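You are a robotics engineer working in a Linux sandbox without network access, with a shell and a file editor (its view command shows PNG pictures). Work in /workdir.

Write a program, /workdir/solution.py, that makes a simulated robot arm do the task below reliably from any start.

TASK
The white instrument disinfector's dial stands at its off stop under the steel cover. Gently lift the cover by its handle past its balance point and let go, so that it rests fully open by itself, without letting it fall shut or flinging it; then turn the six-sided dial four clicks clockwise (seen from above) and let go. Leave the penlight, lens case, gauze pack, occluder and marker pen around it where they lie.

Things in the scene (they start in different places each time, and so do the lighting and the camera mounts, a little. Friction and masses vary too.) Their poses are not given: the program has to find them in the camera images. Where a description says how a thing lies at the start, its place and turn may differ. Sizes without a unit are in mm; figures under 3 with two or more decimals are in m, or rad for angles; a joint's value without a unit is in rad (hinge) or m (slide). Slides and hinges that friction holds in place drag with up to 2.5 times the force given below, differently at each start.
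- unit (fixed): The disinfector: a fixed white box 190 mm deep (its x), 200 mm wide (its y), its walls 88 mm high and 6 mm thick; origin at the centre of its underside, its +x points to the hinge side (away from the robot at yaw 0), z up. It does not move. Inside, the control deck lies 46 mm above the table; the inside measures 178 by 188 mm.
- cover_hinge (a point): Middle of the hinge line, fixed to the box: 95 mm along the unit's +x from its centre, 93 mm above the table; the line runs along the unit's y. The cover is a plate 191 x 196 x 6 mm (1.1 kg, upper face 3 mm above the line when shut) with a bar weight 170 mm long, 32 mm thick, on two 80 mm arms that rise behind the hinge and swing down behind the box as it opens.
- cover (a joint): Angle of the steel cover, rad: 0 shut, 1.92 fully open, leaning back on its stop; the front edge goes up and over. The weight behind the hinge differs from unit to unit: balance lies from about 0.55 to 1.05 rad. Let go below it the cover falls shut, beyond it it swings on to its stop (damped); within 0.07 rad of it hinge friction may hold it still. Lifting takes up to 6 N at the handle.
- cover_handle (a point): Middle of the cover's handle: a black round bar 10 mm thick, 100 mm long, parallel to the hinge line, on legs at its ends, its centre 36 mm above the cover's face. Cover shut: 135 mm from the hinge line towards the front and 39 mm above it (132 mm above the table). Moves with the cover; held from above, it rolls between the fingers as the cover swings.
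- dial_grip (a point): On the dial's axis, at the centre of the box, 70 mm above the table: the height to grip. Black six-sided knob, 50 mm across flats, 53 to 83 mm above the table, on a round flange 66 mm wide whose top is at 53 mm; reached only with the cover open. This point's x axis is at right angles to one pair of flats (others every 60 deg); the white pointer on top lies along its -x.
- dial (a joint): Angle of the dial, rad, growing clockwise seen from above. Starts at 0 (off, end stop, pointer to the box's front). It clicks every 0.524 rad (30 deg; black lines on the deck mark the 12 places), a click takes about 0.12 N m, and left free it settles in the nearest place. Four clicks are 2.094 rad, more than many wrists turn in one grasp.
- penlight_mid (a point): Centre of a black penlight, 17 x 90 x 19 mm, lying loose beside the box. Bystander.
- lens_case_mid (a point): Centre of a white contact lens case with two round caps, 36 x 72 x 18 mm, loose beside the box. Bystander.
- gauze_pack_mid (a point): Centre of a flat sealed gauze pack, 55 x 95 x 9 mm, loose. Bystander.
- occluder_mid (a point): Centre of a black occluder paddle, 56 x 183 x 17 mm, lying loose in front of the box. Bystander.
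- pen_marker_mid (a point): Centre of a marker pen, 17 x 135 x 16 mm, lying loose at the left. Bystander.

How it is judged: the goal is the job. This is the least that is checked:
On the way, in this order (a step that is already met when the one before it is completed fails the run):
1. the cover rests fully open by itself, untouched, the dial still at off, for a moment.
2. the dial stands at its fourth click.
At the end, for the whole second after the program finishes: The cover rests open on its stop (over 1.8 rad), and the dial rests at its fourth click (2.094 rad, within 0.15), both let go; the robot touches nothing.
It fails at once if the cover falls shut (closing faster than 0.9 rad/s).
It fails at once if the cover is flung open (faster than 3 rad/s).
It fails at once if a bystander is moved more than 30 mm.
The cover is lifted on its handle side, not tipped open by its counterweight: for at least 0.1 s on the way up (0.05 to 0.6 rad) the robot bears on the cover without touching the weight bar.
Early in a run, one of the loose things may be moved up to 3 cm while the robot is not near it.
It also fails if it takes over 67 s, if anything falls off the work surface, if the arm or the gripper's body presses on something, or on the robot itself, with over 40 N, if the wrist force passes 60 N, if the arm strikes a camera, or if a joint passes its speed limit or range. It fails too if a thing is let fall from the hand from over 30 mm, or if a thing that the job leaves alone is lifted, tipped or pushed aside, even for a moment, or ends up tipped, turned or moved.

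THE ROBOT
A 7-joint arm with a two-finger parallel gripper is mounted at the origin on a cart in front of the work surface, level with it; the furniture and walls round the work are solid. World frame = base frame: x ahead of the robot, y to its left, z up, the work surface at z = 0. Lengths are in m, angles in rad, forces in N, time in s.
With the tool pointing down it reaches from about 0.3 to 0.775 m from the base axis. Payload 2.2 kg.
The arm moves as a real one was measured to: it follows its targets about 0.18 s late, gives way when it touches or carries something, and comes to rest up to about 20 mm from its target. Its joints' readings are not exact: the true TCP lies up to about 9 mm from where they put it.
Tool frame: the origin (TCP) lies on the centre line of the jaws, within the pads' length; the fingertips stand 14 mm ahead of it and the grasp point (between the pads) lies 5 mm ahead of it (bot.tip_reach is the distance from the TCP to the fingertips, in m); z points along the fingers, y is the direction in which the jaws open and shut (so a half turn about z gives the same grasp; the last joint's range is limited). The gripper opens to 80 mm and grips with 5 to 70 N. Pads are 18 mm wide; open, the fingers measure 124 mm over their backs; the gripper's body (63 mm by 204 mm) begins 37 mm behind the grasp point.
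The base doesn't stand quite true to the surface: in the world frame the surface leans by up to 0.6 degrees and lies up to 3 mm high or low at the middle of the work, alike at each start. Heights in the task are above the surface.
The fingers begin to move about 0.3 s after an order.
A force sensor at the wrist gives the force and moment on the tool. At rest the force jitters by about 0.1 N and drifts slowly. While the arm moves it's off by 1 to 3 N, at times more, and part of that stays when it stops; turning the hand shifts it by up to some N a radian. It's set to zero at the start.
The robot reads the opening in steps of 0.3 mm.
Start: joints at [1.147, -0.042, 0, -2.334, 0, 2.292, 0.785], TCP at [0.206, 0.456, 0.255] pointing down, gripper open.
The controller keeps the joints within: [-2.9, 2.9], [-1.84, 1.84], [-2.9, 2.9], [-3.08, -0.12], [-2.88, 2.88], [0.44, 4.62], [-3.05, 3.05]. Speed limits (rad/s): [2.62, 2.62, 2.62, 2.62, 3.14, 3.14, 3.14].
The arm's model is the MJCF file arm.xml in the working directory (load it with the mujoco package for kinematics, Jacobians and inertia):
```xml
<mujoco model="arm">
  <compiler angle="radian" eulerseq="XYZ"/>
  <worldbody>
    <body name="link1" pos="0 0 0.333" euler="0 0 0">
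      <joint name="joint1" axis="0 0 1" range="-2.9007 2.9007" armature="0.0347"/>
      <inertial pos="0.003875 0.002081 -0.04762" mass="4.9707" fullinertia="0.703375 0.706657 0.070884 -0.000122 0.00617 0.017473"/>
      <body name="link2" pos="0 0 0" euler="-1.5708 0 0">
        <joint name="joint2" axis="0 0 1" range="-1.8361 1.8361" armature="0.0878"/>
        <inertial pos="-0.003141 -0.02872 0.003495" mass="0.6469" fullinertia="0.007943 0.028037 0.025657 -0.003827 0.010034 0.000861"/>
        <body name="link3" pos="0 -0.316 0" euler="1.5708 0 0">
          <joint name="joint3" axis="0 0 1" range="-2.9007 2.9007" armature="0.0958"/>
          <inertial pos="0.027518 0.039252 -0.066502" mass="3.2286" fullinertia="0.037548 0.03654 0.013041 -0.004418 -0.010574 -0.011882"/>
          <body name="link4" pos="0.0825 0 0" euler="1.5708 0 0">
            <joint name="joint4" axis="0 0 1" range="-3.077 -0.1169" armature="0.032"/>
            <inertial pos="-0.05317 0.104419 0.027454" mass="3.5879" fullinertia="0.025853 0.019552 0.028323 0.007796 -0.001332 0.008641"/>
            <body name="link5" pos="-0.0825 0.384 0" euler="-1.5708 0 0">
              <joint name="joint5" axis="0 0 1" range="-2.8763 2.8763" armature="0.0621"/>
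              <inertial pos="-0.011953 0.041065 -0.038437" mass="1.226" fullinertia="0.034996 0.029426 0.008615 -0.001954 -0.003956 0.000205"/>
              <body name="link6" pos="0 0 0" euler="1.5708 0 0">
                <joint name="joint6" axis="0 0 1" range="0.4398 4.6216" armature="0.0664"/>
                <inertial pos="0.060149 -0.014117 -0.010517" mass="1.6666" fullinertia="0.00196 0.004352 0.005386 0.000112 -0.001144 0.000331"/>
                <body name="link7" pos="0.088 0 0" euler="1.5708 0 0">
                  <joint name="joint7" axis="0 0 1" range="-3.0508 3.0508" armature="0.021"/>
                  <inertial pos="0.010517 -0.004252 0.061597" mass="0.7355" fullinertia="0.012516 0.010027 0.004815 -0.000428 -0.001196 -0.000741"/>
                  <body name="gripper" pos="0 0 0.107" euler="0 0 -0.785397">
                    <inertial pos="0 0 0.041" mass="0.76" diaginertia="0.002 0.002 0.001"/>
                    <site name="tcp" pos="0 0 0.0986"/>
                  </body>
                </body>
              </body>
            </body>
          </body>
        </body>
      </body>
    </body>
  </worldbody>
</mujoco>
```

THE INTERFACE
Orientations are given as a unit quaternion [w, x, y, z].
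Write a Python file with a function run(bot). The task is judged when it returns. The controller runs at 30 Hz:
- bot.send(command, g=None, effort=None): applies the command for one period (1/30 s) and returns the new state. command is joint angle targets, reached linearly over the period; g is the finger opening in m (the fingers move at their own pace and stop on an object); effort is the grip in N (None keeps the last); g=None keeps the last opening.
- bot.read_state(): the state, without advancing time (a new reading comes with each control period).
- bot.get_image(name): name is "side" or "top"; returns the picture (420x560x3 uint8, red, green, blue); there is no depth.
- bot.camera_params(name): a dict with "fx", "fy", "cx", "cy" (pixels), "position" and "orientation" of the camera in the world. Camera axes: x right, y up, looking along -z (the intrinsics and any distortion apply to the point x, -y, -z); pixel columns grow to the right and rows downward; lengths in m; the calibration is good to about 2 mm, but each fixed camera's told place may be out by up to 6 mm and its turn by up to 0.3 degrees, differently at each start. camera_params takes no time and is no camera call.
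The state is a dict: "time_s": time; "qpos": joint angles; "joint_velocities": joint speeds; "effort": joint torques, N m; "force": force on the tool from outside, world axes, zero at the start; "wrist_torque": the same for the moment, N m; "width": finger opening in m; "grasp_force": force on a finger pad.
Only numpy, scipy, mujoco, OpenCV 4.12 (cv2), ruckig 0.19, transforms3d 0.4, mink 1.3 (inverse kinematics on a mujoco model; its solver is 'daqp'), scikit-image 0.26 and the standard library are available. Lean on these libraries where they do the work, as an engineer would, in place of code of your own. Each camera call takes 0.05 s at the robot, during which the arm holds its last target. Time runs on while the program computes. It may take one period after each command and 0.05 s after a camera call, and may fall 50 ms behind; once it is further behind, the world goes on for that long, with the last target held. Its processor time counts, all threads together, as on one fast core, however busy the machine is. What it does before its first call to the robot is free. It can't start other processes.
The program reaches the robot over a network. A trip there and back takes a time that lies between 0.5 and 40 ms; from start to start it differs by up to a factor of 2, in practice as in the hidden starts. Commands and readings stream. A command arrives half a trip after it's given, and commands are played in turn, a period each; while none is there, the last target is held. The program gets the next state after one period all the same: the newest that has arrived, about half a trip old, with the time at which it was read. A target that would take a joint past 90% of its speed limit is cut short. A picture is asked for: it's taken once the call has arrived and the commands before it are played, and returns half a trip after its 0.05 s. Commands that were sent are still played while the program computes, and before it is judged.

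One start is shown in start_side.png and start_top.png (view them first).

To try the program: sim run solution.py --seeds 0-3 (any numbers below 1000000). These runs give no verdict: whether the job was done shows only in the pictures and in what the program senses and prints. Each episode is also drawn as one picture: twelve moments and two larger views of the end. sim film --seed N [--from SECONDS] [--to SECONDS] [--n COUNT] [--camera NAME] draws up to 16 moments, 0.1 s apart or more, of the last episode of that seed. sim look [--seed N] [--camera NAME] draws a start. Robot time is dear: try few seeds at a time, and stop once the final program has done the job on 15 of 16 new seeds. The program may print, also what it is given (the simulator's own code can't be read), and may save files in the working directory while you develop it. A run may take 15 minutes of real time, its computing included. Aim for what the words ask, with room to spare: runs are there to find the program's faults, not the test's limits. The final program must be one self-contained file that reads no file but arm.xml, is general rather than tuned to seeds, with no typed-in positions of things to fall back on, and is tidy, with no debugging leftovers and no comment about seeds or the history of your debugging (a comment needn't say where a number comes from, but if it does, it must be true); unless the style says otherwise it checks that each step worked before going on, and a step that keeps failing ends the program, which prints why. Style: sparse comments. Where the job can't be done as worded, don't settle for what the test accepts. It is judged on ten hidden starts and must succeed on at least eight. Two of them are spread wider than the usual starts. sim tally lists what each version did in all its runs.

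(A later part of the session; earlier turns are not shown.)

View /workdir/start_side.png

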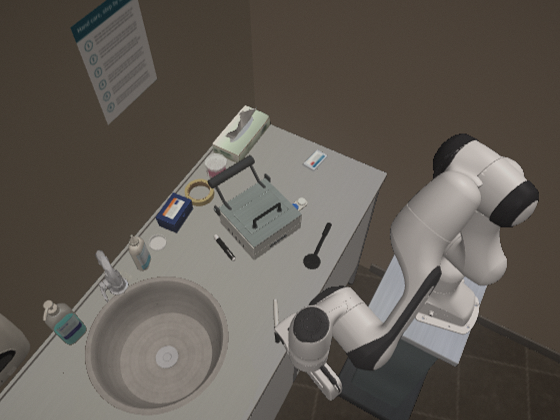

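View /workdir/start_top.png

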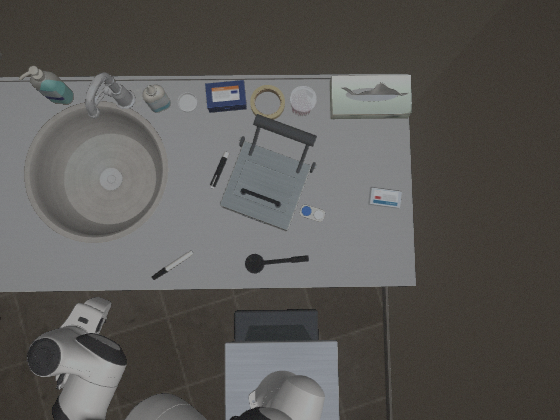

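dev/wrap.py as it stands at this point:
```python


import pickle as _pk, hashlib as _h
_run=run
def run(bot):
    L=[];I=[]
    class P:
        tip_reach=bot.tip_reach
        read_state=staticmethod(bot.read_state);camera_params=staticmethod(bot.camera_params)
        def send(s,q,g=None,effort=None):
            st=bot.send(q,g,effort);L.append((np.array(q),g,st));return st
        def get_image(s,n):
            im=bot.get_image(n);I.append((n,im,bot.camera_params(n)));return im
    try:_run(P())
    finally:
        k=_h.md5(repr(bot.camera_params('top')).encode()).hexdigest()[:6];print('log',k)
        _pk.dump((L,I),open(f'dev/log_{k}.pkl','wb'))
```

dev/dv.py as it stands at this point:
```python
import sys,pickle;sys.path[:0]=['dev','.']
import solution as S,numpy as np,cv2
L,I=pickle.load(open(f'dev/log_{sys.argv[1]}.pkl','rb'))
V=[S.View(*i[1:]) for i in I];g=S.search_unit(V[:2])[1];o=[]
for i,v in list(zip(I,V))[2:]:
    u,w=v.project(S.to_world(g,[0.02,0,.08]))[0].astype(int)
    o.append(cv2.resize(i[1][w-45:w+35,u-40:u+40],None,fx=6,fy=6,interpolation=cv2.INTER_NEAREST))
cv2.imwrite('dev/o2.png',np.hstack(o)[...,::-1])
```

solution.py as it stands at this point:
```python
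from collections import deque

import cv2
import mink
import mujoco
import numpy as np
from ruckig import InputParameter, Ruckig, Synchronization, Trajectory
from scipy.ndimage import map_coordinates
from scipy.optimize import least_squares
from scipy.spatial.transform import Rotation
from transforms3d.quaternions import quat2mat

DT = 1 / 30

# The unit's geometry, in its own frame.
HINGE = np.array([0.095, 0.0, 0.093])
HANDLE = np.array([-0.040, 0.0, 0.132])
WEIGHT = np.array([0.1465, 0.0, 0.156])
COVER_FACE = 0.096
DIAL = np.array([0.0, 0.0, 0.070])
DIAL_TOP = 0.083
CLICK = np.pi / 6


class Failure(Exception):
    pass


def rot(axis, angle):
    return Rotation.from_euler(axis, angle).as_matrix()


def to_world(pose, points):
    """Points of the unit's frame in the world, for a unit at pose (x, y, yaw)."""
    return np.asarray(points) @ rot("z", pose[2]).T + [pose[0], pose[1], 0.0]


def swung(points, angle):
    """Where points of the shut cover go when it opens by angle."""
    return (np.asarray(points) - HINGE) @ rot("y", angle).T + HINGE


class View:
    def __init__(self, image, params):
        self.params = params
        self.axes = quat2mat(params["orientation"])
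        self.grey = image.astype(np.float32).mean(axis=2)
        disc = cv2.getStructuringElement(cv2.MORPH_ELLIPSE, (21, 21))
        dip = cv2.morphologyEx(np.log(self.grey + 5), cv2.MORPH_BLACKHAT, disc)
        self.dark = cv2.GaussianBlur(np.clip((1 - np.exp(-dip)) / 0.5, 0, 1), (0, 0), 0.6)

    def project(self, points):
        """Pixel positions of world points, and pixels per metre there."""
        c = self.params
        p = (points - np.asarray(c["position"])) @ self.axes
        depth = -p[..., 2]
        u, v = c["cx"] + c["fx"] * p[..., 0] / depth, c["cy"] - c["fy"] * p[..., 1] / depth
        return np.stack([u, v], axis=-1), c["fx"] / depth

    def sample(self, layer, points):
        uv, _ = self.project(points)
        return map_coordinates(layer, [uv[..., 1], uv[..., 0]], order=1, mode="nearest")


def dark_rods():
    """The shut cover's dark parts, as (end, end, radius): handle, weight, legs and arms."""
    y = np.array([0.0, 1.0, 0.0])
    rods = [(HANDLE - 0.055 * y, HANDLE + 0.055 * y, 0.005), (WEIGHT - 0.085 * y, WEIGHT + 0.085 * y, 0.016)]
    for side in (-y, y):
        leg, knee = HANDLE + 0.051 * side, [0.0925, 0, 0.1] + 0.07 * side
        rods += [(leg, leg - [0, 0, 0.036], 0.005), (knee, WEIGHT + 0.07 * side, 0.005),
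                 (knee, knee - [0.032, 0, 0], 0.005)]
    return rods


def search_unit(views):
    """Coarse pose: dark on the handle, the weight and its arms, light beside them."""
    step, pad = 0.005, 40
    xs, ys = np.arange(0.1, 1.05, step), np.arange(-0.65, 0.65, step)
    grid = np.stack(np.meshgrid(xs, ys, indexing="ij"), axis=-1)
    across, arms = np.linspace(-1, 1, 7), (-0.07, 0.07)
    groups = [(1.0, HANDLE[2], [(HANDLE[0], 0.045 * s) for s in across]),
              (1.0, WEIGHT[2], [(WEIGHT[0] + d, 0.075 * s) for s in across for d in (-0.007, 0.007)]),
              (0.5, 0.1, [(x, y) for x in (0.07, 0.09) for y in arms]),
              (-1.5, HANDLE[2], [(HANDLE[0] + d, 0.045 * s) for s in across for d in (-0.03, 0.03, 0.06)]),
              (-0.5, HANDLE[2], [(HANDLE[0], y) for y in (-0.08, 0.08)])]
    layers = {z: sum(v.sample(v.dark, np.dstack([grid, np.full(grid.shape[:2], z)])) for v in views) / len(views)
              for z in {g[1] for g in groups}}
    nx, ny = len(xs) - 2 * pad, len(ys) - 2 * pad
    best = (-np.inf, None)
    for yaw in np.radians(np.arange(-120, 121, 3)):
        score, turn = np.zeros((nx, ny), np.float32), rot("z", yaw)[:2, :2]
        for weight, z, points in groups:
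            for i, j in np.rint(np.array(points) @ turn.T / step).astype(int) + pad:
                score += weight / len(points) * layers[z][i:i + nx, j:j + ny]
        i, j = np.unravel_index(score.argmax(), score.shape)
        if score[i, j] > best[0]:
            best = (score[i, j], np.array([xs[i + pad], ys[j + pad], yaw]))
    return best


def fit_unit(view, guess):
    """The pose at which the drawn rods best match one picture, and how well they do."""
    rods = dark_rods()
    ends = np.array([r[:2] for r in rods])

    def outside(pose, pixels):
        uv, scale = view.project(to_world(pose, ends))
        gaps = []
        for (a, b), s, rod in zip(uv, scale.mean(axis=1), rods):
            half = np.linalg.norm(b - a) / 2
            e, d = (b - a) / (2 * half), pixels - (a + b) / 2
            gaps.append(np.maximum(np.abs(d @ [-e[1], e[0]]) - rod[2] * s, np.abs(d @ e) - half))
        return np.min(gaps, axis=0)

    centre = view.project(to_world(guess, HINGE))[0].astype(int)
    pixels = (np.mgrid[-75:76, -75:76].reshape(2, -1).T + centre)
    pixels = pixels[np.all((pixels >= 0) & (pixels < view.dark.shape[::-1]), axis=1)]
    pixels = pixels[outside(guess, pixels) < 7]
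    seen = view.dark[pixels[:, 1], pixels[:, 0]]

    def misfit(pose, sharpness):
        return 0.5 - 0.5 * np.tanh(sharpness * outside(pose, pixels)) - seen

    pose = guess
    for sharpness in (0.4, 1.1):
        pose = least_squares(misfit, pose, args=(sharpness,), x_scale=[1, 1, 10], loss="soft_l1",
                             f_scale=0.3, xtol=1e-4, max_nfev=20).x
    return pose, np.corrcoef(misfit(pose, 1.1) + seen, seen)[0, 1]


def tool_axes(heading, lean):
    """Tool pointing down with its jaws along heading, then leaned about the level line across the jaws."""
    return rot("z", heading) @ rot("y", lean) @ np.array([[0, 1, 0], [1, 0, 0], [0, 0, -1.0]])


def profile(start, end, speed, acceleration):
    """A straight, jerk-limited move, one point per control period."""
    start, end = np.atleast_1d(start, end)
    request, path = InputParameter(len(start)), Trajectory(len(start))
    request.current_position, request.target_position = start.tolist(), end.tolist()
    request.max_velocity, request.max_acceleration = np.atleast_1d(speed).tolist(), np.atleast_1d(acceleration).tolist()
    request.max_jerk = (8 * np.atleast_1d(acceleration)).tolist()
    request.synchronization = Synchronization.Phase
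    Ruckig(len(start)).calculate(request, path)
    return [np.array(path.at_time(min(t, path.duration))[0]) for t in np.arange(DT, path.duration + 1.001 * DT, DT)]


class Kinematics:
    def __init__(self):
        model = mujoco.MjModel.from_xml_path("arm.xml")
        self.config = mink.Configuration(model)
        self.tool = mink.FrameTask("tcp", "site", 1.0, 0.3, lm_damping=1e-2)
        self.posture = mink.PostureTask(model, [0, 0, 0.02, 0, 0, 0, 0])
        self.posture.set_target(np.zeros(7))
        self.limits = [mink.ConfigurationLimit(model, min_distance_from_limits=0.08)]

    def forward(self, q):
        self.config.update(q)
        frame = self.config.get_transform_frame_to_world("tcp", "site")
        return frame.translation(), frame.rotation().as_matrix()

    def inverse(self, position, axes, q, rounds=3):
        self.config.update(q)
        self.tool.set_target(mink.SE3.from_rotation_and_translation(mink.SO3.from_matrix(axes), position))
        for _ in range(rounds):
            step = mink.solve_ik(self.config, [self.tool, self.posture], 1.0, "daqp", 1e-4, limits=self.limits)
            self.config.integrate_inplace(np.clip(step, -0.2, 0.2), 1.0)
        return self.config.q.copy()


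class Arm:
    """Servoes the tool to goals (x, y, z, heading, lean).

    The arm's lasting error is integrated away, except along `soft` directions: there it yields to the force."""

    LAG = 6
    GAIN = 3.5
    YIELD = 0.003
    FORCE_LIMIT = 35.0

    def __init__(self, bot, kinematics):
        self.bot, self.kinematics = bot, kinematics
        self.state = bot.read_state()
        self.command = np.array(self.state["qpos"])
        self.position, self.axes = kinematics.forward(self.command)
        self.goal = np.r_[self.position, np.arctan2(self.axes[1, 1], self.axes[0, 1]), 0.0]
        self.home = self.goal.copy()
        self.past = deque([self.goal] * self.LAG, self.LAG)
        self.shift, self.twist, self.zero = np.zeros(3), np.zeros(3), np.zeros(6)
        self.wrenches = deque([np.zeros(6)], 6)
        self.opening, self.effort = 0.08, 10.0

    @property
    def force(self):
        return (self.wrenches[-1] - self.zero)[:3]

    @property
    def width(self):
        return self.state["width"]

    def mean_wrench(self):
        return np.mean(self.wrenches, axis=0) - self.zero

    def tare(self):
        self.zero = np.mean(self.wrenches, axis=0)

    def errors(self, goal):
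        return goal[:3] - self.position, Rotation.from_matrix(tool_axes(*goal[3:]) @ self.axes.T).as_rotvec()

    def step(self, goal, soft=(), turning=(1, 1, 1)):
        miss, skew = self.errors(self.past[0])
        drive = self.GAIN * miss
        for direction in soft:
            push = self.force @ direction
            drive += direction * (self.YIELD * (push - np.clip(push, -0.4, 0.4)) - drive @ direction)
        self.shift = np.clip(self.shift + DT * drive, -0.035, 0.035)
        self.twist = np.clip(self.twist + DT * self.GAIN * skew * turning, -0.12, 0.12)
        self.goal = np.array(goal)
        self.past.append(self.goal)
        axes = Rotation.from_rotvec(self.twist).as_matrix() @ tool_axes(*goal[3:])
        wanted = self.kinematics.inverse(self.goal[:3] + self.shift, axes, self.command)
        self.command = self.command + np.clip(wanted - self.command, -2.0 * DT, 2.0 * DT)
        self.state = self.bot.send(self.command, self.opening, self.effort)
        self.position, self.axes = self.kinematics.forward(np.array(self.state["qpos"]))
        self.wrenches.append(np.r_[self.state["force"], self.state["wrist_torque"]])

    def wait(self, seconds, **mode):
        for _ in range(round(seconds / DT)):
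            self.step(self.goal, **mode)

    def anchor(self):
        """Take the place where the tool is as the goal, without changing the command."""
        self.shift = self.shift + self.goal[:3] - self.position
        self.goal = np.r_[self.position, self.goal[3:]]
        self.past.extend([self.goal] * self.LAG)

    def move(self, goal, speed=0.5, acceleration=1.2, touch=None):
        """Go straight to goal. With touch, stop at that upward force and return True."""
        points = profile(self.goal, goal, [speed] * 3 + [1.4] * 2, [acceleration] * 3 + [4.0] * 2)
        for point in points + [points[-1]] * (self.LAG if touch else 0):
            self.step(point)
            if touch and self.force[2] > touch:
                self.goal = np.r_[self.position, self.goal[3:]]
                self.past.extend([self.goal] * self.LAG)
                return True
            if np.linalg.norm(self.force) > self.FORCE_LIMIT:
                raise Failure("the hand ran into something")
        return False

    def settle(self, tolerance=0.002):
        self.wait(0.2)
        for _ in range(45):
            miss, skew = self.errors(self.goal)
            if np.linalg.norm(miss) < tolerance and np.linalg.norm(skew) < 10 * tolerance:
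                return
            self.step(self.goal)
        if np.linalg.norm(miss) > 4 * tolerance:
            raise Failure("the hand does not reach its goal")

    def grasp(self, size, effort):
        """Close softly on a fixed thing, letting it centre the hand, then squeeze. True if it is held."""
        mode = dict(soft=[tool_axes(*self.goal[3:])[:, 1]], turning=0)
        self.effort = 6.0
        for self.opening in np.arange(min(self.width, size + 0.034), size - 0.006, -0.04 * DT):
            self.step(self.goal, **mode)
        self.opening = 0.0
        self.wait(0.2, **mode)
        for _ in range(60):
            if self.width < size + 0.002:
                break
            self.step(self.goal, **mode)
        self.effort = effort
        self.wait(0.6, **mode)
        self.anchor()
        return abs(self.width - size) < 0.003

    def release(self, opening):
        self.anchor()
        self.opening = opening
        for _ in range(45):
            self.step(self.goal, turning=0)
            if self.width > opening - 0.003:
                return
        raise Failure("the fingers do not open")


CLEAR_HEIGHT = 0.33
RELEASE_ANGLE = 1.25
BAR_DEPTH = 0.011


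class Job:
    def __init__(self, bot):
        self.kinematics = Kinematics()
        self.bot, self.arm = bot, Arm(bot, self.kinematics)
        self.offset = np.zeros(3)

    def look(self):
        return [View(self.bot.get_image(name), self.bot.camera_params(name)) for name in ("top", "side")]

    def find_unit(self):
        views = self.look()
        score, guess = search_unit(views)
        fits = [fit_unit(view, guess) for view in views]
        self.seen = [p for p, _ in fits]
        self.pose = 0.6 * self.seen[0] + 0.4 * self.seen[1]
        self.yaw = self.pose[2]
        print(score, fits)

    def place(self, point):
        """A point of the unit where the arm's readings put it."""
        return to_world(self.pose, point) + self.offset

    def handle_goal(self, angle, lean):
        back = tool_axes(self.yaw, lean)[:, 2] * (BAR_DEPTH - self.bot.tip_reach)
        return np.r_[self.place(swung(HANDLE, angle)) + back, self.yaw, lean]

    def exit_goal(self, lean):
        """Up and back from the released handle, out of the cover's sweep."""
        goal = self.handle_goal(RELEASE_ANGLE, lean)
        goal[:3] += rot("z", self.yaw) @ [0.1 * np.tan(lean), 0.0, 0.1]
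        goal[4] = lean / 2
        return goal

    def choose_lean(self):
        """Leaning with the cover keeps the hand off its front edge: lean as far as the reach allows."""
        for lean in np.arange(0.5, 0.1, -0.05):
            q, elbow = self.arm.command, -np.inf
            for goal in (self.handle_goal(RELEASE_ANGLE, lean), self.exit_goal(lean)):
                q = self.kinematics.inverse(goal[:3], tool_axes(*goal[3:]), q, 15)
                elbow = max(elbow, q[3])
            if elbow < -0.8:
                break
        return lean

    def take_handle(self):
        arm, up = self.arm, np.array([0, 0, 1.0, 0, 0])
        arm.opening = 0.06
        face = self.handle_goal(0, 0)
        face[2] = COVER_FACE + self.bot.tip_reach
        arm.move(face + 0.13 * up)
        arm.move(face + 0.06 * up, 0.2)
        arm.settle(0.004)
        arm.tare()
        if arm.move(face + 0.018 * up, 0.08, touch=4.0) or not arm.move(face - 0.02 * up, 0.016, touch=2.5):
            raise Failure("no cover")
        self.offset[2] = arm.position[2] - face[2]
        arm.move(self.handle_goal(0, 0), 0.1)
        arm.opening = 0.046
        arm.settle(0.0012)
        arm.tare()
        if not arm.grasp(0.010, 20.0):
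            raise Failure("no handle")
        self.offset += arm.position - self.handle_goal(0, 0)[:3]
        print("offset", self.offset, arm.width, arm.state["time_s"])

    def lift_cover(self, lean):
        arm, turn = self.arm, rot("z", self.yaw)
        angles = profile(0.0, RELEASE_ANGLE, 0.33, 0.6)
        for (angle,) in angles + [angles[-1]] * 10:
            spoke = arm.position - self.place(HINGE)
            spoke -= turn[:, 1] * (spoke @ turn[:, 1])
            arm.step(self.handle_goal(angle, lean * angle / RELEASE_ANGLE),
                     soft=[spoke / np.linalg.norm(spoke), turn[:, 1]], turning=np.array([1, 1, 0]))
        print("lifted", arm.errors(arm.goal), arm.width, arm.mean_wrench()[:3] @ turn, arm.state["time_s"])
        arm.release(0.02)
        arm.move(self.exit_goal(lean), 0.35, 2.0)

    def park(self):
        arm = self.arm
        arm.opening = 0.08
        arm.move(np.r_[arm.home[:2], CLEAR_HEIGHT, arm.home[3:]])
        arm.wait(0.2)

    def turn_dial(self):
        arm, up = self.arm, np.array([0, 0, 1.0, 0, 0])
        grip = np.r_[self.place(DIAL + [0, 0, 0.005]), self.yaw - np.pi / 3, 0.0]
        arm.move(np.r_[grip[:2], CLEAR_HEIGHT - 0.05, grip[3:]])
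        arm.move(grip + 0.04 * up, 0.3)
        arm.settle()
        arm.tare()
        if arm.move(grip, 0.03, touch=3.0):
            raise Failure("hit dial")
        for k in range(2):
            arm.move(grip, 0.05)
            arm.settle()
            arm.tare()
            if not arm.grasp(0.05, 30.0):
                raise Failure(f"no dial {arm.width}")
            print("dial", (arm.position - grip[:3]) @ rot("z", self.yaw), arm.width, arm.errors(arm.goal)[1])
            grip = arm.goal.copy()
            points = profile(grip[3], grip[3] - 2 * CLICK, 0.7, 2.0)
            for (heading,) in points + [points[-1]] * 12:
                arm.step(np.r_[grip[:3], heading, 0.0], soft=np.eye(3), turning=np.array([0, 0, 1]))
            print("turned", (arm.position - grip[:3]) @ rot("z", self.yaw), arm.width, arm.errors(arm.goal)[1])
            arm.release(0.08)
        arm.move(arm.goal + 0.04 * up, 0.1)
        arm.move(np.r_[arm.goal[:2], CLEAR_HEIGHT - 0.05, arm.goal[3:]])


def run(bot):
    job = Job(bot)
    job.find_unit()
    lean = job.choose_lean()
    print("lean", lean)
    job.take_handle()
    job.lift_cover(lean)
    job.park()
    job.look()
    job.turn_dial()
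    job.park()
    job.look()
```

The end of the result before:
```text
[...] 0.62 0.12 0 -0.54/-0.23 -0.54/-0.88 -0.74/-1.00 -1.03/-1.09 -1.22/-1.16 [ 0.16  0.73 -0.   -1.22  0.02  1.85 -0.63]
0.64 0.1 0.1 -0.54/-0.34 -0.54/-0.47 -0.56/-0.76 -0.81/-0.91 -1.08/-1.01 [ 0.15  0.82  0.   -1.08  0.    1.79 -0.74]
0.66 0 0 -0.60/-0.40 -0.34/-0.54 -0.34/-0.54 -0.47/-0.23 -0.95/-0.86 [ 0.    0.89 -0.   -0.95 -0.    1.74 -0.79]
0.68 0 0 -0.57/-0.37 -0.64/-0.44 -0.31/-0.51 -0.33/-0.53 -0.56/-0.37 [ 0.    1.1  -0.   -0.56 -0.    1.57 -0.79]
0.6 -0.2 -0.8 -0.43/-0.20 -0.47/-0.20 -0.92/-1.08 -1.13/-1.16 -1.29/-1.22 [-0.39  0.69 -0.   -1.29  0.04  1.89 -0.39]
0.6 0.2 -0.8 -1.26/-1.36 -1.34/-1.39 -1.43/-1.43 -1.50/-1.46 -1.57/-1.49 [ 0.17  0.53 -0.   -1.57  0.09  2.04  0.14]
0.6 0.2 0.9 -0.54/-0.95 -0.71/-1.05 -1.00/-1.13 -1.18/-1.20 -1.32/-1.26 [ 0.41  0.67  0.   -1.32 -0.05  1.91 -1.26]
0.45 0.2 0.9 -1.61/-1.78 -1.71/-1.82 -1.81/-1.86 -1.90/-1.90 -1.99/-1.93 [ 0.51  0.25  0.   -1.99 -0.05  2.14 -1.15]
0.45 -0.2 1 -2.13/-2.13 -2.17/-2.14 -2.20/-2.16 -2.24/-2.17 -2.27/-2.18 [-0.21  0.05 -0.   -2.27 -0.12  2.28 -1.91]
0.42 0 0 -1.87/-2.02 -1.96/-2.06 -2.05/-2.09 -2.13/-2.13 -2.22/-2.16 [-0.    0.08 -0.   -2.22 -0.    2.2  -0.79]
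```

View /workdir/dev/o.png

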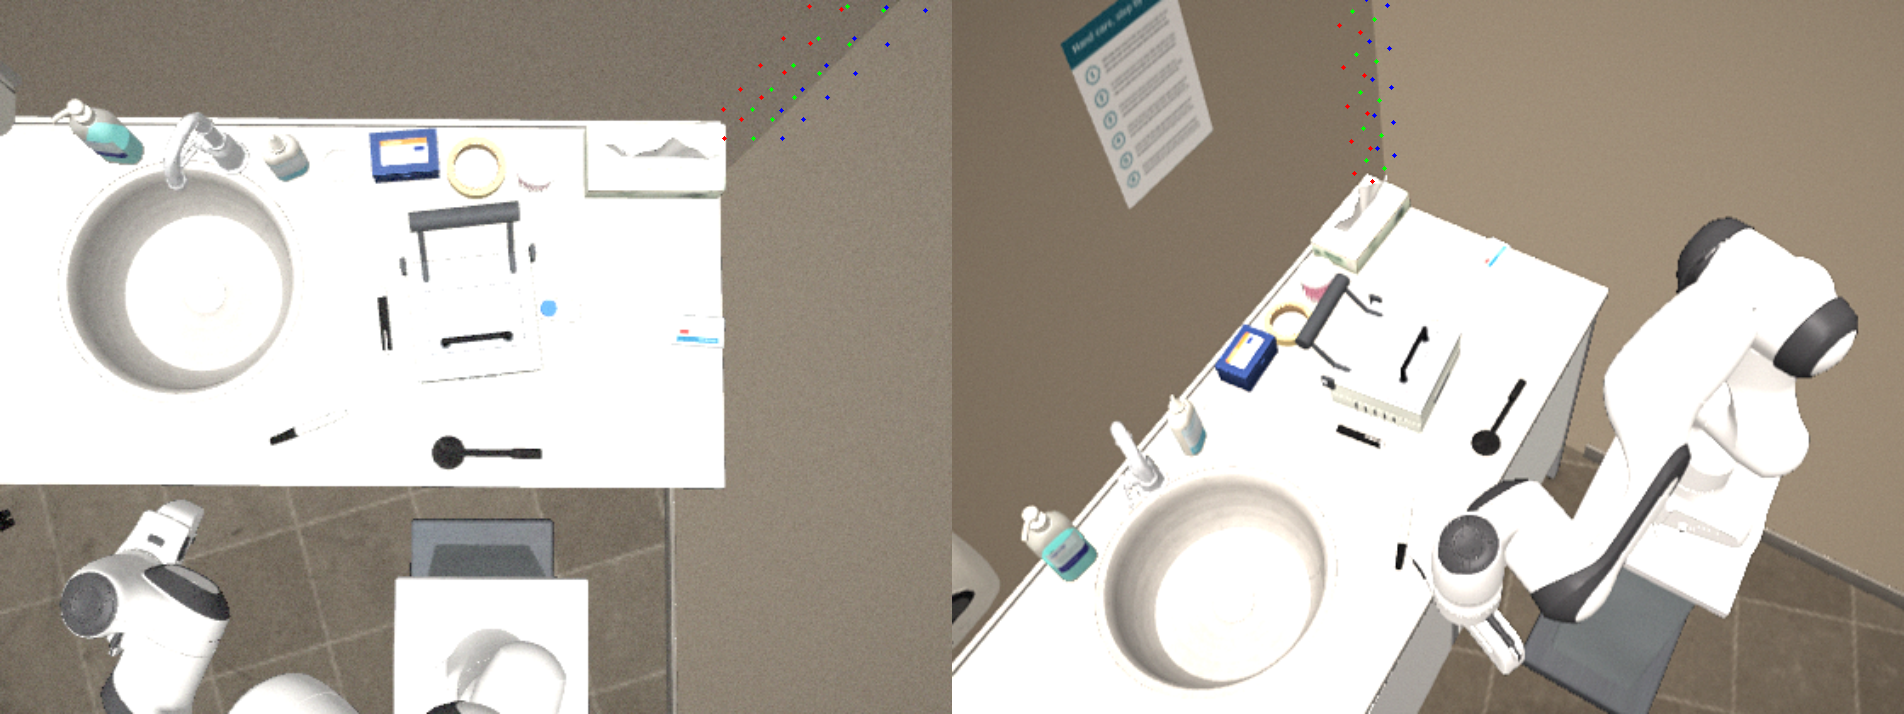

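```bash
cd /workdir; cat > dev/checks.py <<'E'


def read_cover(views, poses):
    """Angle of the raised cover: where the plate's outline lies on the strongest edges."""
    along = np.linspace(-0.085, 0.085, 18)
    front = np.array([[-0.096, y, HINGE[2]] for y in along])
    angles = np.arange(0.45, 2.15, 0.02)
    inner, outer = (np.array([swung(front + [d, 0, 0], a) for a in angles]) for d in (0.008, -0.008))
    edge = 0
    for view, pose in zip(views, poses):
        shade = np.log(view.grey + 5)
        step = view.sample(shade, to_world(pose, inner)) - view.sample(shade, to_world(pose, outer))
        edge = edge + np.minimum(np.abs(step), 0.3).mean(axis=1)
    return angles, edge


def read_dial(views, poses):
    """The click the pointer stands at, or None. The pointer is a light nub in the dark rim round the knob's cap."""
    bearings = np.pi - np.arange(72) * CLICK / 6
    circle = np.c_[np.cos(bearings), np.sin(bearings), np.zeros(72)]
    span = np.arange(-0.006, 0.0061, 0.0005)
    centres = np.array([[[x, y, DIAL_TOP]] for x in span for y in span])
    nubs = []
    for view, pose in zip(views, poses):
        def ring(centre, radius):
            return view.sample(view.grey, to_world(pose, centre + radius * circle))

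        cap, rim = ring(centres, 0.017).mean(axis=1), ring(centres, 0.0215).mean(axis=1)
        best = np.argmax(cap - rim)
        light = np.mean([ring(centres[best], r) for r in (0.021, 0.022, 0.023)], axis=0) / (cap - rim)[best]
        print(centres[best], cap[best], rim[best])
        nubs.append((light - (np.roll(light, 4) + np.roll(light, -4)) / 2)[::6])
    return np.array(nubs)
E
cat > dev/tc.py <<'E'
import sys,pickle,glob
exec(open('dev/vision.py').read()+open('dev/checks.py').read())
np.set_printoptions(precision=2,suppress=True,linewidth=200)
for f in sorted(glob.glob('dev/log_*.pkl')):
    L,I=pickle.load(open(f,'rb'));V=[View(*i[1:]) for i in I];g=search_unit(V[:2])[1];P=[fit_unit(v,g)[0] for v in V[:2]]
    print(f)
    for k in range(0,len(V),2):
        a,e=read_cover(V[k:k+2],P);print(a[e.argmax()],e.max(),e[a<1.7].max());print(read_dial(V[k:k+2],P))
E
python dev/tc.py
```

```text
dev/log_8ecd3a.pkl
1.610000000000001 0.46674734 0.46674734
[[-0.   -0.    0.08]] 135.68893 134.41827
[[-0.    0.01  0.08]] 136.43236 115.26492
[[-0.96  0.36  0.78  0.91  1.51 -1.03  0.78 -0.73  1.32  0.45  0.66  0.13]
 [-0.3  -2.04  1.08 -0.08  0.14 -0.02 -0.01 -0.02  0.1  -0.05  0.9  -1.07]]
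1.8900000000000012 0.57146895 0.23686603
[[0.   0.   0.08]] 145.59572 40.1585
[[ 0.   -0.    0.08]] 149.68845 37.722782
[[ 1.01 -0.16 -0.04  0.05  0.01 -0.01 -0.02 -0.01 -0.03 -0.02  0.04 -0.14]
 [ 0.88 -0.22 -0.11  0.14 -0.01 -0.08 -0.07  0.01  0.02 -0.28 -0.13 -0.31]]
1.8900000000000012 0.57068634 0.23419422
[[0.   0.   0.08]] 146.9368 39.96229
[[ 0.   -0.    0.08]] 148.53671 38.09761
[[-0.04  0.07 -0.03 -0.03  0.98 -0.05 -0.    0.03 -0.04 -0.01  0.01 -0.02]
 [ 0.07  0.02 -0.1   0.02  1.09 -0.35 -0.07  0.02  0.02 -0.28 -0.13 -0.13]]
```

```bash
cd /workdir; cat > solution.py <<'E'
"""Opens the disinfector's cover by its handle, then turns the dial under it four clicks clockwise."""
from collections import deque

import cv2
import mink
import mujoco
import numpy as np
from ruckig import InputParameter, Ruckig, Synchronization, Trajectory
from scipy.ndimage import map_coordinates
from scipy.optimize import least_squares
from scipy.spatial.transform import Rotation
from transforms3d.quaternions import quat2mat

DT = 1 / 30
TIME_LIMIT = 67.0

# The unit, in its own frame, cover shut.
HINGE = np.array([0.095, 0.0, 0.093])
HANDLE = np.array([-0.040, 0.0, 0.132])
HANDLE_SIZE = 0.010
WEIGHT = np.array([0.1465, 0.0, 0.156])
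COVER_FRONT, COVER_FACE, COVER_UNDERSIDE = -0.096, 0.096, 0.090
DIAL_GRIP = np.array([0.0, 0.0, 0.070])
DIAL_SIZE, DIAL_TOP = 0.050, 0.083
CLICK, WANTED_CLICK = np.pi / 6, 4

CLEAR_HEIGHT = 0.33  # of the TCP, over the cover at any angle
BAR_DEPTH = 0.011  # of the handle's centre behind the fingertips
SENSOR_DEPTH = 0.205  # of the force sensor behind the fingertips
UP = np.array([0.0, 0.0, 1.0, 0.0, 0.0])


class Failure(Exception):
    """A step did not work; it may be tried again."""


class Stop(Exception):
    """The job cannot go on."""


def rot(axis, angle):
    return Rotation.from_euler(axis, angle).as_matrix()


def to_world(pose, points):
    """Points of the unit's frame in the world, for a unit at pose (x, y, yaw)."""
    return np.asarray(points) @ rot("z", pose[2]).T + [pose[0], pose[1], 0.0]


def swung(points, angle):
    """Where points of the shut cover go when it opens by angle."""
    return (np.asarray(points) - HINGE) @ rot("y", angle).T + HINGE


class View:
    def __init__(self, image, params):
        self.params = params
        self.axes = quat2mat(params["orientation"])
        self.grey = image.astype(np.float32).mean(axis=2)
        self.shade = np.log(self.grey + 5)
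        disc = cv2.getStructuringElement(cv2.MORPH_ELLIPSE, (21, 21))
        dip = cv2.morphologyEx(self.shade, cv2.MORPH_BLACKHAT, disc)
        self.dark = cv2.GaussianBlur(np.clip((1 - np.exp(-dip)) / 0.5, 0, 1), (0, 0), 0.6)

    def project(self, points):
        """Pixel positions of world points, and pixels per metre there."""
        c = self.params
        p = (points - np.asarray(c["position"])) @ self.axes
        depth = -p[..., 2]
        u, v = c["cx"] + c["fx"] * p[..., 0] / depth, c["cy"] - c["fy"] * p[..., 1] / depth
        return np.stack([u, v], axis=-1), c["fx"] / depth

    def sample(self, layer, points):
        uv, _ = self.project(points)
        return map_coordinates(layer, [uv[..., 1], uv[..., 0]], order=1, mode="nearest")


def search_unit(views):
    """Score and coarse pose of the shut unit: dark on the handle, the weight and its arms, light beside them."""
    step, pad = 0.005, 40
    xs, ys = np.arange(0.1, 1.05, step), np.arange(-0.65, 0.65, step)
    grid = np.stack(np.meshgrid(xs, ys, indexing="ij"), axis=-1)
    across = np.linspace(-1, 1, 7)
    groups = [(1.0, HANDLE[2], [(HANDLE[0], 0.045 * s) for s in across]),
              (1.0, WEIGHT[2], [(WEIGHT[0] + d, 0.075 * s) for s in across for d in (-0.007, 0.007)]),
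              (0.5, 0.1, [(x, y) for x in (0.07, 0.09) for y in (-0.07, 0.07)]),
              (-1.5, HANDLE[2], [(HANDLE[0] + d, 0.045 * s) for s in across for d in (-0.03, 0.03, 0.06)]),
              (-0.5, HANDLE[2], [(HANDLE[0], y) for y in (-0.08, 0.08)])]
    layers = {z: np.mean([v.sample(v.dark, np.dstack([grid, np.full(grid.shape[:2], z)])) for v in views], axis=0)
              for z in {group[1] for group in groups}}
    nx, ny = len(xs) - 2 * pad, len(ys) - 2 * pad
    best = (-np.inf, None)
    for yaw in np.radians(np.arange(-90, 91, 3)):
        score, turn = np.zeros((nx, ny), np.float32), rot("z", yaw)[:2, :2]
        for weight, z, points in groups:
            for i, j in np.rint(np.array(points) @ turn.T / step).astype(int) + pad:
                score += weight / len(points) * layers[z][i:i + nx, j:j + ny]
        i, j = np.unravel_index(score.argmax(), score.shape)
        if score[i, j] > best[0]:
            best = (score[i, j], np.array([xs[i + pad], ys[j + pad], yaw]))
    return best


def dark_rods():
    """The shut cover's dark parts, as (end, end, radius): handle, weight, legs and arms."""
    y = np.array([0.0, 1.0, 0.0])
    rods = [(HANDLE - 0.055 * y, HANDLE + 0.055 * y, 0.005), (WEIGHT - 0.085 * y, WEIGHT + 0.085 * y, 0.016)]
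    for side in (-y, y):
        leg, knee = HANDLE + 0.051 * side, [0.0925, 0, 0.1] + 0.07 * side
        rods += [(leg, leg - [0, 0, 0.036], 0.005), (knee, WEIGHT + 0.07 * side, 0.005),
                 (knee, knee - [0.032, 0, 0], 0.005)]
    return rods


def fit_unit(view, guess):
    """The pose at which the drawn rods best match one picture, and their correlation with it."""
    rods = dark_rods()
    ends = np.array([rod[:2] for rod in rods])

    def outside(pose, pixels):
        uv, scale = view.project(to_world(pose, ends))
        gaps = []
        for (a, b), s, rod in zip(uv, scale.mean(axis=1), rods):
            half = np.linalg.norm(b - a) / 2
            e, d = (b - a) / (2 * half), pixels - (a + b) / 2
            gaps.append(np.maximum(np.abs(d @ [-e[1], e[0]]) - rod[2] * s, np.abs(d @ e) - half))
        return np.min(gaps, axis=0)

    near = np.mgrid[-75:76, -75:76].reshape(2, -1).T + view.project(to_world(guess, HINGE))[0].astype(int)
    near = near[np.all((near >= 0) & (near < view.dark.shape[::-1]), axis=1)]
    near = near[outside(guess, near) < 7]
    seen = view.dark[near[:, 1], near[:, 0]]

    def misfit(pose, sharpness):
        return 0.5 - 0.5 * np.tanh(sharpness * outside(pose, near)) - seen

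    pose = guess
    for sharpness in (0.4, 1.1):
        pose = least_squares(misfit, pose, args=(sharpness,), x_scale=[1, 1, 10], loss="soft_l1",
                             f_scale=0.3, xtol=1e-4, max_nfev=20).x
    return pose, np.corrcoef(misfit(pose, 1.1) + seen, seen)[0, 1]


def read_cover(views, poses):
    """Angle of the raised cover: where its front edge lies on the clearest step in brightness."""
    front = np.array([[COVER_FRONT, y, COVER_UNDERSIDE] for y in np.linspace(-0.085, 0.085, 18)])
    angles = np.arange(0.44, 2.15, 0.02)
    inner, outer = (np.array([swung(front + [d, 0, 0], a) for a in angles]) for d in (0.008, -0.008))
    edge = np.zeros(len(angles))
    for view, pose in zip(views, poses):
        step = view.sample(view.shade, to_world(pose, outer)) - view.sample(view.shade, to_world(pose, inner))
        edge += np.minimum(np.abs(step), 0.3).mean(axis=1)
    return angles[edge.argmax()]


def read_pointer(views, poses):
    """How much each of the 12 places looks like the pointer, a light nub in the dark rim round the knob's cap.

    None if no camera sees the knob."""
    bearings = np.pi - np.arange(72) * CLICK / 6
    circle = np.c_[np.cos(bearings), np.sin(bearings), np.zeros(72)]
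    span = np.linspace(-0.005, 0.005, 21)
    centres = np.array([[[x, y, DIAL_TOP]] for x in span for y in span])
    nubs = []
    for view, pose in zip(views, poses):
        cap, rim = (view.sample(view.grey, to_world(pose, centres + r * circle)).mean(axis=1) for r in (0.017, 0.0215))
        best = np.argmax(cap - rim)
        if rim[best] < 0.7 * cap[best]:
            band = to_world(pose, [centres[best] + r * circle for r in (0.021, 0.022, 0.023)])
            light = view.sample(view.grey, band).mean(axis=0) / (cap - rim)[best]
            nubs.append((light - (np.roll(light, 4) + np.roll(light, -4)) / 2)[::6])
    return np.mean(nubs, axis=0) if nubs else None


def tool_axes(heading, lean):
    """Tool pointing down with its jaws along heading, then leaned about the level line across the jaws."""
    return rot("z", heading) @ rot("y", lean) @ np.array([[0, 1, 0], [1, 0, 0], [0, 0, -1.0]])


def profile(start, end, speed, acceleration):
    """A straight, jerk-limited move, one point per control period."""
    start, end, speed, acceleration = np.atleast_1d(start, end, speed, acceleration)
    request, path = InputParameter(len(start)), Trajectory(len(start))
    request.current_position, request.target_position = start.tolist(), end.tolist()
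    request.max_velocity, request.max_acceleration = speed.tolist(), acceleration.tolist()
    request.max_jerk = (8 * acceleration).tolist()
    request.synchronization = Synchronization.Phase
    Ruckig(len(start)).calculate(request, path)
    return [np.array(path.at_time(t)[0]) for t in np.arange(DT, path.duration, DT)] + [end]


class Kinematics:
    def __init__(self):
        model = mujoco.MjModel.from_xml_path("arm.xml")
        model.jnt_range[3, 1] = -0.5  # keeps the elbow short of straight
        self.config = mink.Configuration(model)
        self.tool = mink.FrameTask("tcp", "site", 1.0, 0.3, lm_damping=1e-2)
        self.posture = mink.PostureTask(model, [0, 0, 0.02, 0, 0, 0, 0])
        self.posture.set_target(np.zeros(7))
        self.limits = [mink.ConfigurationLimit(model, min_distance_from_limits=0.08)]

    def forward(self, q):
        self.config.update(q)
        frame = self.config.get_transform_frame_to_world("tcp", "site")
        return frame.translation(), frame.rotation().as_matrix()

    def inverse(self, position, axes, q, rounds=3):
        self.config.update(q)
        self.tool.set_target(mink.SE3.from_rotation_and_translation(mink.SO3.from_matrix(axes), position))
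        for _ in range(rounds):
            step = mink.solve_ik(self.config, [self.tool, self.posture], 1.0, "daqp", 1e-4, limits=self.limits)
            self.config.integrate_inplace(step / max(1.0, np.abs(step).max() / 0.2), 1.0)
        return self.config.q.copy()


class Arm:
    """Servoes the tool to goals (x, y, z, heading, lean).

    The arm's lasting error is integrated away, except along `soft` directions, where it yields to the force,
    and about the world axes not named in `steer`."""

    LAG = 6  # periods
    GAIN = 3.5  # 1/s
    YIELD = 0.003  # m/s per N
    JOINT_SPEED = 2.0
    FORCE_LIMIT = 30.0

    def __init__(self, bot, kinematics):
        self.bot, self.kinematics = bot, kinematics
        self.state = bot.read_state()
        self.command = np.array(self.state["qpos"])
        self.position, self.axes = kinematics.forward(self.command)
        self.goal = np.r_[self.position, np.arctan2(self.axes[1, 1], self.axes[0, 1]), 0.0]
        self.home = self.goal.copy()
        self.past = deque([self.goal] * 2 * self.LAG, 2 * self.LAG)
        self.shift, self.twist, self.zero = np.zeros(3), np.zeros(3), np.zeros(6)
        self.wrenches = deque([np.zeros(6)], 6)
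        self.opening, self.effort = 0.08, 10.0

    @property
    def wrench(self):
        return self.wrenches[-1] - self.zero

    @property
    def width(self):
        return self.state["width"]

    def overloaded(self):
        return np.linalg.norm(self.wrench[:3]) > self.FORCE_LIMIT

    def holds(self, size):
        return abs(self.width - size) < 0.003

    def tare(self):
        self.zero = np.mean(self.wrenches, axis=0)

    def errors(self, goal):
        return goal[:3] - self.position, Rotation.from_matrix(tool_axes(*goal[3:]) @ self.axes.T).as_rotvec()

    def step(self, goal, soft=(), steer=(1, 1, 1)):
        # In fast moves the error is mostly lag, which must not be integrated.
        pace = np.linalg.norm(np.diff(self.past, axis=0) / DT / [0.07, 0.07, 0.07, 0.7, 0.7], axis=1).max()
        gain = self.GAIN / (1 + pace ** 3)
        miss, skew = self.errors(self.past[-self.LAG])
        drive = gain * miss
        for direction in soft:
            push = self.wrench[:3] @ direction
            drive += direction * (self.YIELD * (push - np.clip(push, -0.4, 0.4)) - drive @ direction)
        self.shift = np.clip(self.shift + DT * drive, -0.035, 0.035)
        self.twist = np.clip(self.twist + DT * gain * skew * steer, -0.12, 0.12)
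        self.goal = np.array(goal)
        self.past.append(self.goal)
        axes = Rotation.from_rotvec(self.twist).as_matrix() @ tool_axes(*goal[3:])
        change = self.kinematics.inverse(self.goal[:3] + self.shift, axes, self.command) - self.command
        self.command = self.command + change / max(1.0, np.abs(change).max() / (self.JOINT_SPEED * DT))
        self.state = self.bot.send(self.command, self.opening, self.effort)
        self.position, self.axes = self.kinematics.forward(np.array(self.state["qpos"]))
        self.wrenches.append(np.r_[self.state["force"], self.state["wrist_torque"]])

    def wait(self, seconds, **mode):
        for _ in range(round(seconds / DT)):
            self.step(self.goal, **mode)

    def halt(self):
        """Make the place where the tool is its goal."""
        self.goal = np.r_[self.position, self.goal[3:]]
        self.past.extend([self.goal] * self.past.maxlen)

    def anchor(self):
        """Halt without changing the command."""
        self.shift = self.shift + self.goal[:3] - self.position
        self.halt()

    def move(self, goal, speed=0.35, acceleration=0.7, touch=None):
        """Go straight to goal. With touch, stop at that upward force and return True."""
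        points = profile(self.goal, goal, [speed] * 3 + [1.2] * 2, [acceleration] * 3 + [4.0] * 2)
        for point in points + points[-1:] * (self.LAG if touch else 0):
            self.step(point)
            if touch and self.wrench[2] > touch:
                self.halt()
                return True
            if self.overloaded():
                self.halt()
                raise Failure("the hand ran into something")
        return False

    def rise(self, height):
        self.move(self.goal + max(0.0, height - self.goal[2]) * UP, 0.25)

    def settle(self, tolerance=0.002):
        self.wait(0.2)
        for _ in range(45):
            miss, skew = self.errors(self.goal)
            if np.linalg.norm(miss) < tolerance and np.linalg.norm(skew) < 10 * tolerance:
                return
            self.step(self.goal)
        if np.linalg.norm(miss) > 4 * tolerance:
            raise Failure("the hand does not reach its goal")

    def touching_side(self):
        """The direction of the finger whose tip is touching something."""
        force, moment, jaws = self.wrench[:3], self.wrench[3:], self.axes[:, 1]
        return jaws * np.sign((moment - np.cross(SENSOR_DEPTH * self.axes[:, 2], force)) @ np.cross(jaws, force))

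    def grasp(self, size, effort):
        """Close softly on a fixed thing, letting it centre the hand, then squeeze. True if it is held."""
        self.tare()
        mode = dict(soft=[tool_axes(*self.goal[3:])[:, 1]], steer=0)
        self.effort = 6.0
        for opening in np.arange(self.width, size - 0.006, -0.04 * DT):
            self.opening = opening
            self.step(self.goal, **mode)
        self.opening = 0.0
        self.wait(0.2, **mode)
        for _ in range(60):
            if self.width < size + 0.002:
                break
            self.step(self.goal, **mode)
        self.effort = effort
        self.wait(0.6, **mode)
        self.anchor()
        return self.holds(size)

    def release(self, opening):
        self.anchor()
        self.opening = opening
        for _ in range(45):
            self.step(self.goal, steer=0)
            if self.width > opening - 0.003:
                return
        raise Stop("the fingers do not open")


class Job:
    def __init__(self, bot):
        kinematics = Kinematics()
        self.bot, self.arm = bot, Arm(bot, kinematics)
        self.view_poses = self.pose = None
        self.offset = np.zeros(3)  # learnt by touch: from where the cameras put the unit to where the arm finds it
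        self.click = 0

    def attempt(self, step, seconds):
        for _ in range(3):
            if self.arm.state["time_s"] + seconds > TIME_LIMIT:
                raise Stop(f"no time is left for {step.__name__}")
            try:
                return step()
            except Failure as failure:
                print(f"{step.__name__} failed: {failure}")
                self.arm.release(max(self.arm.width, 0.06))
                self.park()
        raise Stop(f"{step.__name__} keeps failing")

    def park(self):
        arm = self.arm
        arm.rise(CLEAR_HEIGHT - 0.01)
        arm.opening = 0.08
        arm.move(np.r_[arm.home[:2], CLEAR_HEIGHT, arm.home[3:]], 0.3, 0.5)

    def look(self):
        return [View(self.bot.get_image(name), self.bot.camera_params(name)) for name in ("top", "side")]

    def find_unit(self):
        views = self.look()
        score, guess = search_unit(views)
        if score < 1.0:
            raise Failure("the shut unit is not seen")
        self.view_poses, matches = zip(*(fit_unit(view, guess) for view in views))
        weights = np.array([0.6, 0.4]) * (np.array(matches) > 0.65)
        if not weights.any():
            raise Failure("the unit's shape does not fit the pictures")
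        self.pose = np.average(self.view_poses, axis=0, weights=weights)
        self.offset = np.zeros(3)

    def place(self, point):
        return to_world(self.pose, point) + self.offset

    def centre_on(self, point):
        """The jaws are closed on point: correct its place along them."""
        jaws = tool_axes(*self.arm.goal[3:])[:, 1]
        self.offset += jaws * (jaws @ (self.arm.position - self.place(point)))

    def handle_goal(self, angle, lean):
        back = tool_axes(self.pose[2], lean)[:, 2] * (BAR_DEPTH - self.bot.tip_reach)
        return np.r_[self.place(swung(HANDLE, angle)) + back, self.pose[2], lean]

    def exit_goal(self, angle, lean):
        """Back along the fingers from the handle, out of the cover's sweep."""
        goal = self.handle_goal(angle, lean)
        goal[:3] += rot("z", self.pose[2]) @ [0.09 * np.tan(lean), 0.0, 0.09]
        goal[4] -= 0.3
        return goal

    def plan_release(self):
        """Cover angle, past any balance point, and the hand's lean there.

        Leaning with the cover keeps the hand off its front edge, so it leans as far as the reach allows."""
        for lean in np.linspace(0.45, 0.15, 7):
            angle = np.clip(lean + 1.0, 1.22, 1.3)
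            goals = self.handle_goal(angle, lean), self.exit_goal(angle, lean)
            elbows = [self.arm.kinematics.inverse(g[:3], tool_axes(*g[3:]), self.arm.command, 15)[3] for g in goals]
            if max(elbows) < -0.8:
                break
        return angle, lean

    def take_handle(self):
        """Straddle the handle, find the height by touching the cover, then grip."""
        arm = self.arm
        arm.opening = 0.06
        face = self.handle_goal(0, 0)
        face[2] = COVER_FACE + self.bot.tip_reach
        arm.move(face + 0.15 * UP)
        arm.move(face + 0.07 * UP, 0.2)
        arm.settle(0.004)
        arm.tare()
        touched = arm.move(face + 0.02 * UP, 0.06, touch=4.0) or arm.move(face - 0.02 * UP, 0.014, touch=2.5)
        self.offset[2] = arm.position[2] - face[2]
        if not touched or self.offset[2] > 0.022:
            raise Failure("the cover is not felt where it was seen")
        arm.opening = 0.046
        arm.move(self.handle_goal(0, 0), 0.06)
        arm.settle(0.0012)
        if not arm.grasp(HANDLE_SIZE, 20.0):
            raise Failure("the handle is not between the fingers")
        self.centre_on(HANDLE)

    def spoke(self):
        """Direction from the hinge line to the hand, and the cover angle that it means."""
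        turn = rot("z", self.pose[2])
        x, _, z = (self.arm.position - self.place(HINGE)) @ turn
        shut = HANDLE - HINGE
        return turn @ [x, 0, z] / np.hypot(x, z), np.arctan2(z, -x) - np.arctan2(shut[2], -shut[0])

    def swing(self, start, end, lean_rate):
        """Carry the handle round the hinge, yielding off the arc. Returns the last angle asked for."""
        arm, hinge_line = self.arm, rot("z", self.pose[2])[:, 1]
        angles = profile(start, end, 0.33, 0.6)
        for (angle,) in angles + angles[-1:] * 10:
            arm.step(self.handle_goal(angle, lean_rate * angle), soft=[self.spoke()[0], hinge_line], steer=(1, 1, 0))
            if arm.width < HANDLE_SIZE / 2:
                raise Stop("the handle slipped out of the fingers")
            if end > start and arm.overloaded():
                break
        return angle

    def open_cover(self):
        self.find_unit()
        self.take_handle()
        angle, lean = self.plan_release()
        asked = self.swing(0.0, angle, lean / angle)
        if self.spoke()[1] < angle - 0.07:
            self.swing(asked, 0.0, lean / angle)
            raise Failure("the cover did not come past its balance point and was put back")
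        self.arm.release(0.02)
        self.arm.move(self.exit_goal(angle, lean), 0.3, 2.0)
        self.park()
        self.inspect()

    def inspect(self):
        """Check that the cover rests open. Returns the dial's click, or None if the pointer is unclear."""
        for _ in range(3):
            views = self.look()
            nubs = read_pointer(views, self.view_poses)
            if nubs is not None and read_cover(views, self.view_poses) > 1.8:
                second, first = np.sort(nubs)[-2:]
                return int(nubs.argmax()) if first > max(0.35, second + 0.2) else None
            self.arm.wait(0.5)
        raise Failure("the cover is not seen resting open")

    def dial_goal(self, heading):
        lift = self.bot.tip_reach - 0.009  # the grasp point is 9 mm behind the fingertips
        return np.r_[self.place(DIAL_GRIP + [0, 0, lift]), heading, 0.0]

    def lower_over_dial(self, heading):
        arm = self.arm
        for _ in range(3):
            arm.move(self.dial_goal(heading) + 0.045 * UP, 0.25)
            arm.settle()
            arm.tare()
            if not arm.move(self.dial_goal(heading), 0.025, touch=3.0):
                return
            side = arm.touching_side()
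            print("a fingertip touched the knob's top; shifting over")
            arm.move(arm.goal + 0.015 * UP, 0.06)
            self.offset[:2] += 0.012 * side[:2]
        raise Failure("the fingers do not fit round the knob")

    def next_stroke(self):
        """Heading at which to grip a pair of flats, and the clicks to turn from there.

        The jaws stay within a click of parallel to the hinge line, or the hand would meet the open cover."""
        way = np.sign(WANTED_CLICK - self.click)
        lead = 0 if self.click % 2 else way
        return self.pose[2] - np.pi / 2 + lead * CLICK, way + lead

    def turn_knob(self, clicks):
        arm = self.arm
        if not arm.grasp(DIAL_SIZE, 30.0):
            raise Failure("the knob is not held by its flats")
        self.centre_on(DIAL_GRIP)
        start = arm.goal.copy()
        headings = profile(start[3], start[3] - clicks * CLICK, 0.7, 2.0)
        for (heading,) in headings + headings[-1:] * 12:
            arm.step(np.r_[start[:3], heading, 0.0], soft=np.eye(3), steer=(0, 0, 1))
            if arm.overloaded():
                raise Failure("the knob jams")
        if not arm.holds(DIAL_SIZE) or abs(arm.errors(arm.goal)[1][2]) > CLICK / 3:
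            raise Failure("the knob did not turn with the hand")
        self.centre_on(DIAL_GRIP)
        arm.release(0.08)

    def set_dial(self):
        arm = self.arm
        if self.click is None:
            self.click = self.inspect()
        if self.click is None:
            raise Failure("the pointer cannot be read")
        if self.click == WANTED_CLICK:
            return
        heading, _ = self.next_stroke()
        arm.move(np.r_[self.dial_goal(heading)[:2], CLEAR_HEIGHT, heading, 0.0])
        self.lower_over_dial(heading)
        while self.click != WANTED_CLICK:
            heading, clicks = self.next_stroke()
            arm.move(self.dial_goal(heading), 0.05)
            arm.settle()
            after, self.click = self.click + clicks, None
            self.turn_knob(clicks)
            self.click = after
        arm.move(arm.goal + 0.035 * UP, 0.07)
        self.park()
        self.click = self.inspect()
        if self.click != WANTED_CLICK:
            raise Failure("the pointer is unclear" if self.click is None else f"the dial is at click {self.click}")


def run(bot):
    job = Job(bot)
    try:
        job.attempt(job.open_cover, 18.0)
        job.attempt(job.set_dial, 13.0)
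    except (Stop, Failure) as reason:
        print(f"Stopped: {reason}")
    else:
        print("Done: the cover is seen resting open and the dial at its fourth click.")
E
cat > dev/sum.py <<'E'
import sys,pickle;sys.path[:0]=['dev','.']
import solution as S,numpy as np,cv2
np.set_printoptions(precision=2,suppress=True,linewidth=200)
K=S.Kinematics();crops=[]
for k in sys.argv[1:]:
    L,I=pickle.load(open(f'dev/log_{k}.pkl','rb'));V=[S.View(*i[1:]) for i in I];sc,g=S.search_unit(V[:2]);F=[S.fit_unit(v,g) for v in V[:2]];P=[f[0] for f in F]
    o=f'{k} pose {P[0]} sc {sc:.2f} m {F[0][1]:.2f} {F[1][1]:.2f}'
    for j in range(2,len(V),2):
        n=S.read_pointer(V[j:j+2],P);o+=f' | cov {S.read_cover(V[j:j+2],P):.2f} '+('none' if n is None else f'clk {n.argmax()} {np.sort(n)[-2:]}')
    G=lambda k:np.array([l[2][k] for l in L]);t=G('time_s');f=G('force');gf=G('grasp_force');w=G('width');q=G('qpos')
    h=np.where((gf>15)&(w<.015))[0]
    if len(h):
        e=h[-1];p0,_=K.forward(q[h[0]+10]);p0=p0.copy();p,R=K.forward(q[e]);d=(p-p0)@S.rot('z',P[0][2])
        ang=np.arctan2(d[2]+.039,.135-d[0])-.281;rad=np.hypot(d[2]+.039,.135-d[0])-.1405
        c=np.where(gf[e+1:e+60]>.05)[0]
        o+=f'\n    release t {t[e]:.1f} ang {ang:.2f} creep {rad*1e3:.1f} lean {np.arccos(-R[2,2]):.2f} q4 {q[:,3].max():.2f} Flift {np.linalg.norm(f[h],axis=1).max():.1f} finger after {gf[e+2:e+60].max():.1f} runs {1+(np.diff(c)>2).sum()} last {c[-1]/30 if len(c) else 0:.2f}s Fexit {np.linalg.norm(f[e:e+60],axis=1).max():.1f} Fmax {np.linalg.norm(f,axis=1).max():.1f}@{t[np.linalg.norm(f,axis=1).argmax()]:.1f}'
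    print(o)
    u,w_=V[-2].project(S.to_world(P[0],[0.05,0,.08]))[0].astype(int)
    im=cv2.resize(I[-2][1][w_-55:w_+45,u-50:u+50],None,fx=4.5,fy=4.5,interpolation=cv2.INTER_CUBIC)
    b=np.pi-4*S.CLICK;pt=(V[-2].project(S.to_world(P[0],[.062*np.cos(b),.062*np.sin(b),.083]))[0]-[u-50,w_-55]+.5)*4.5
    cv2.circle(im,tuple(pt.astype(int).tolist()),5,(255,0,0),-1);cv2.putText(im,k,(5,20),0,.6,(255,255,0));crops.append(im)
while len(crops)%4:crops.append(crops[0]*0)
cv2.imwrite('dev/o2.png',np.vstack([np.hstack(crops[i:i+4]) for i in range(0,len(crops),4)])[...,::-1])
E
cat > dev/go.sh <<'E'
cat solution.py $2 dev/wrap.py > dev/t.py; sim run dev/t.py --seeds $1 | tee dev/last.txt; python dev/sum.py $(awk '$1=="log"{print $2}' dev/last.txt)
E
sh dev/go.sh 1,2,7
```

```text
seed 1: ran (40.68 s, 0.12 s of it while the program computed)
  peaks (forces smoothed over 0.04 s; joint_speed as a share of its limit): {'wrist_N': 13.72, 'joint_speed': 0.64}
  printed:
    Done: the cover is seen resting open and the dial at its fourth click.
    log 899aa4
seed 2: ran (42.38 s, 0.13 s of it while the program computed)
  peaks (forces smoothed over 0.04 s; joint_speed as a share of its limit): {'wrist_N': 14.4, 'joint_speed': 0.39}
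  printed:
    Done: the cover is seen resting open and the dial at its fourth click.
    log ebc0cc
seed 7: ran (42.11 s, 0.12 s of it while the program computed)
  peaks (forces smoothed over 0.04 s; joint_speed as a share of its limit): {'wrist_N': 13.55, 'joint_speed': 0.45}
  printed:
    Done: the cover is seen resting open and the dial at its fourth click.
    log 812e50
seed 1 drawn, picture: /workdir/pics/film_9_1.png
seed 2 drawn, picture: /workdir/pics/film_9_2.png
seed 7 drawn, picture: /workdir/pics/film_9_7.png
3 run
899aa4 pose [0.47 0.12 0.66] sc 2.10 m 0.98 0.91 | cov 1.94 clk 0 [0.16 1.01] | cov 1.94 clk 4 [0.13 1.  ]
    release t 14.5 ang 1.34 creep -0.6 lean 0.45 q4 -1.59 Flift 8.1 finger after 2.5 runs 1 last 0.53s Fexit 7.8 Fmax 13.1@8.5
ebc0cc pose [ 0.48 -0.12 -0.76] sc 1.93 m 0.98 0.93 | cov 1.94 clk 0 [0.12 0.86] | cov 1.94 clk 4 [0.11 1.26]
    release t 15.0 ang 1.34 creep 2.3 lean 0.45 q4 -1.60 Flift 9.3 finger after 1.4 runs 1 last 0.50s Fexit 4.1 Fmax 16.2@6.4
812e50 pose [ 0.61  0.08 -0.22] sc 2.08 m 0.88 0.80 | cov 1.98 clk 0 [0.09 1.32] | cov 1.98 clk 4 [0.12 0.93]
    release t 14.5 ang 1.35 creep 3.9 lean 0.29 q4 -0.85 Flift 8.7 finger after 1.1 runs 1 last 0.43s Fexit 2.8 Fmax 13.2@8.4
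```

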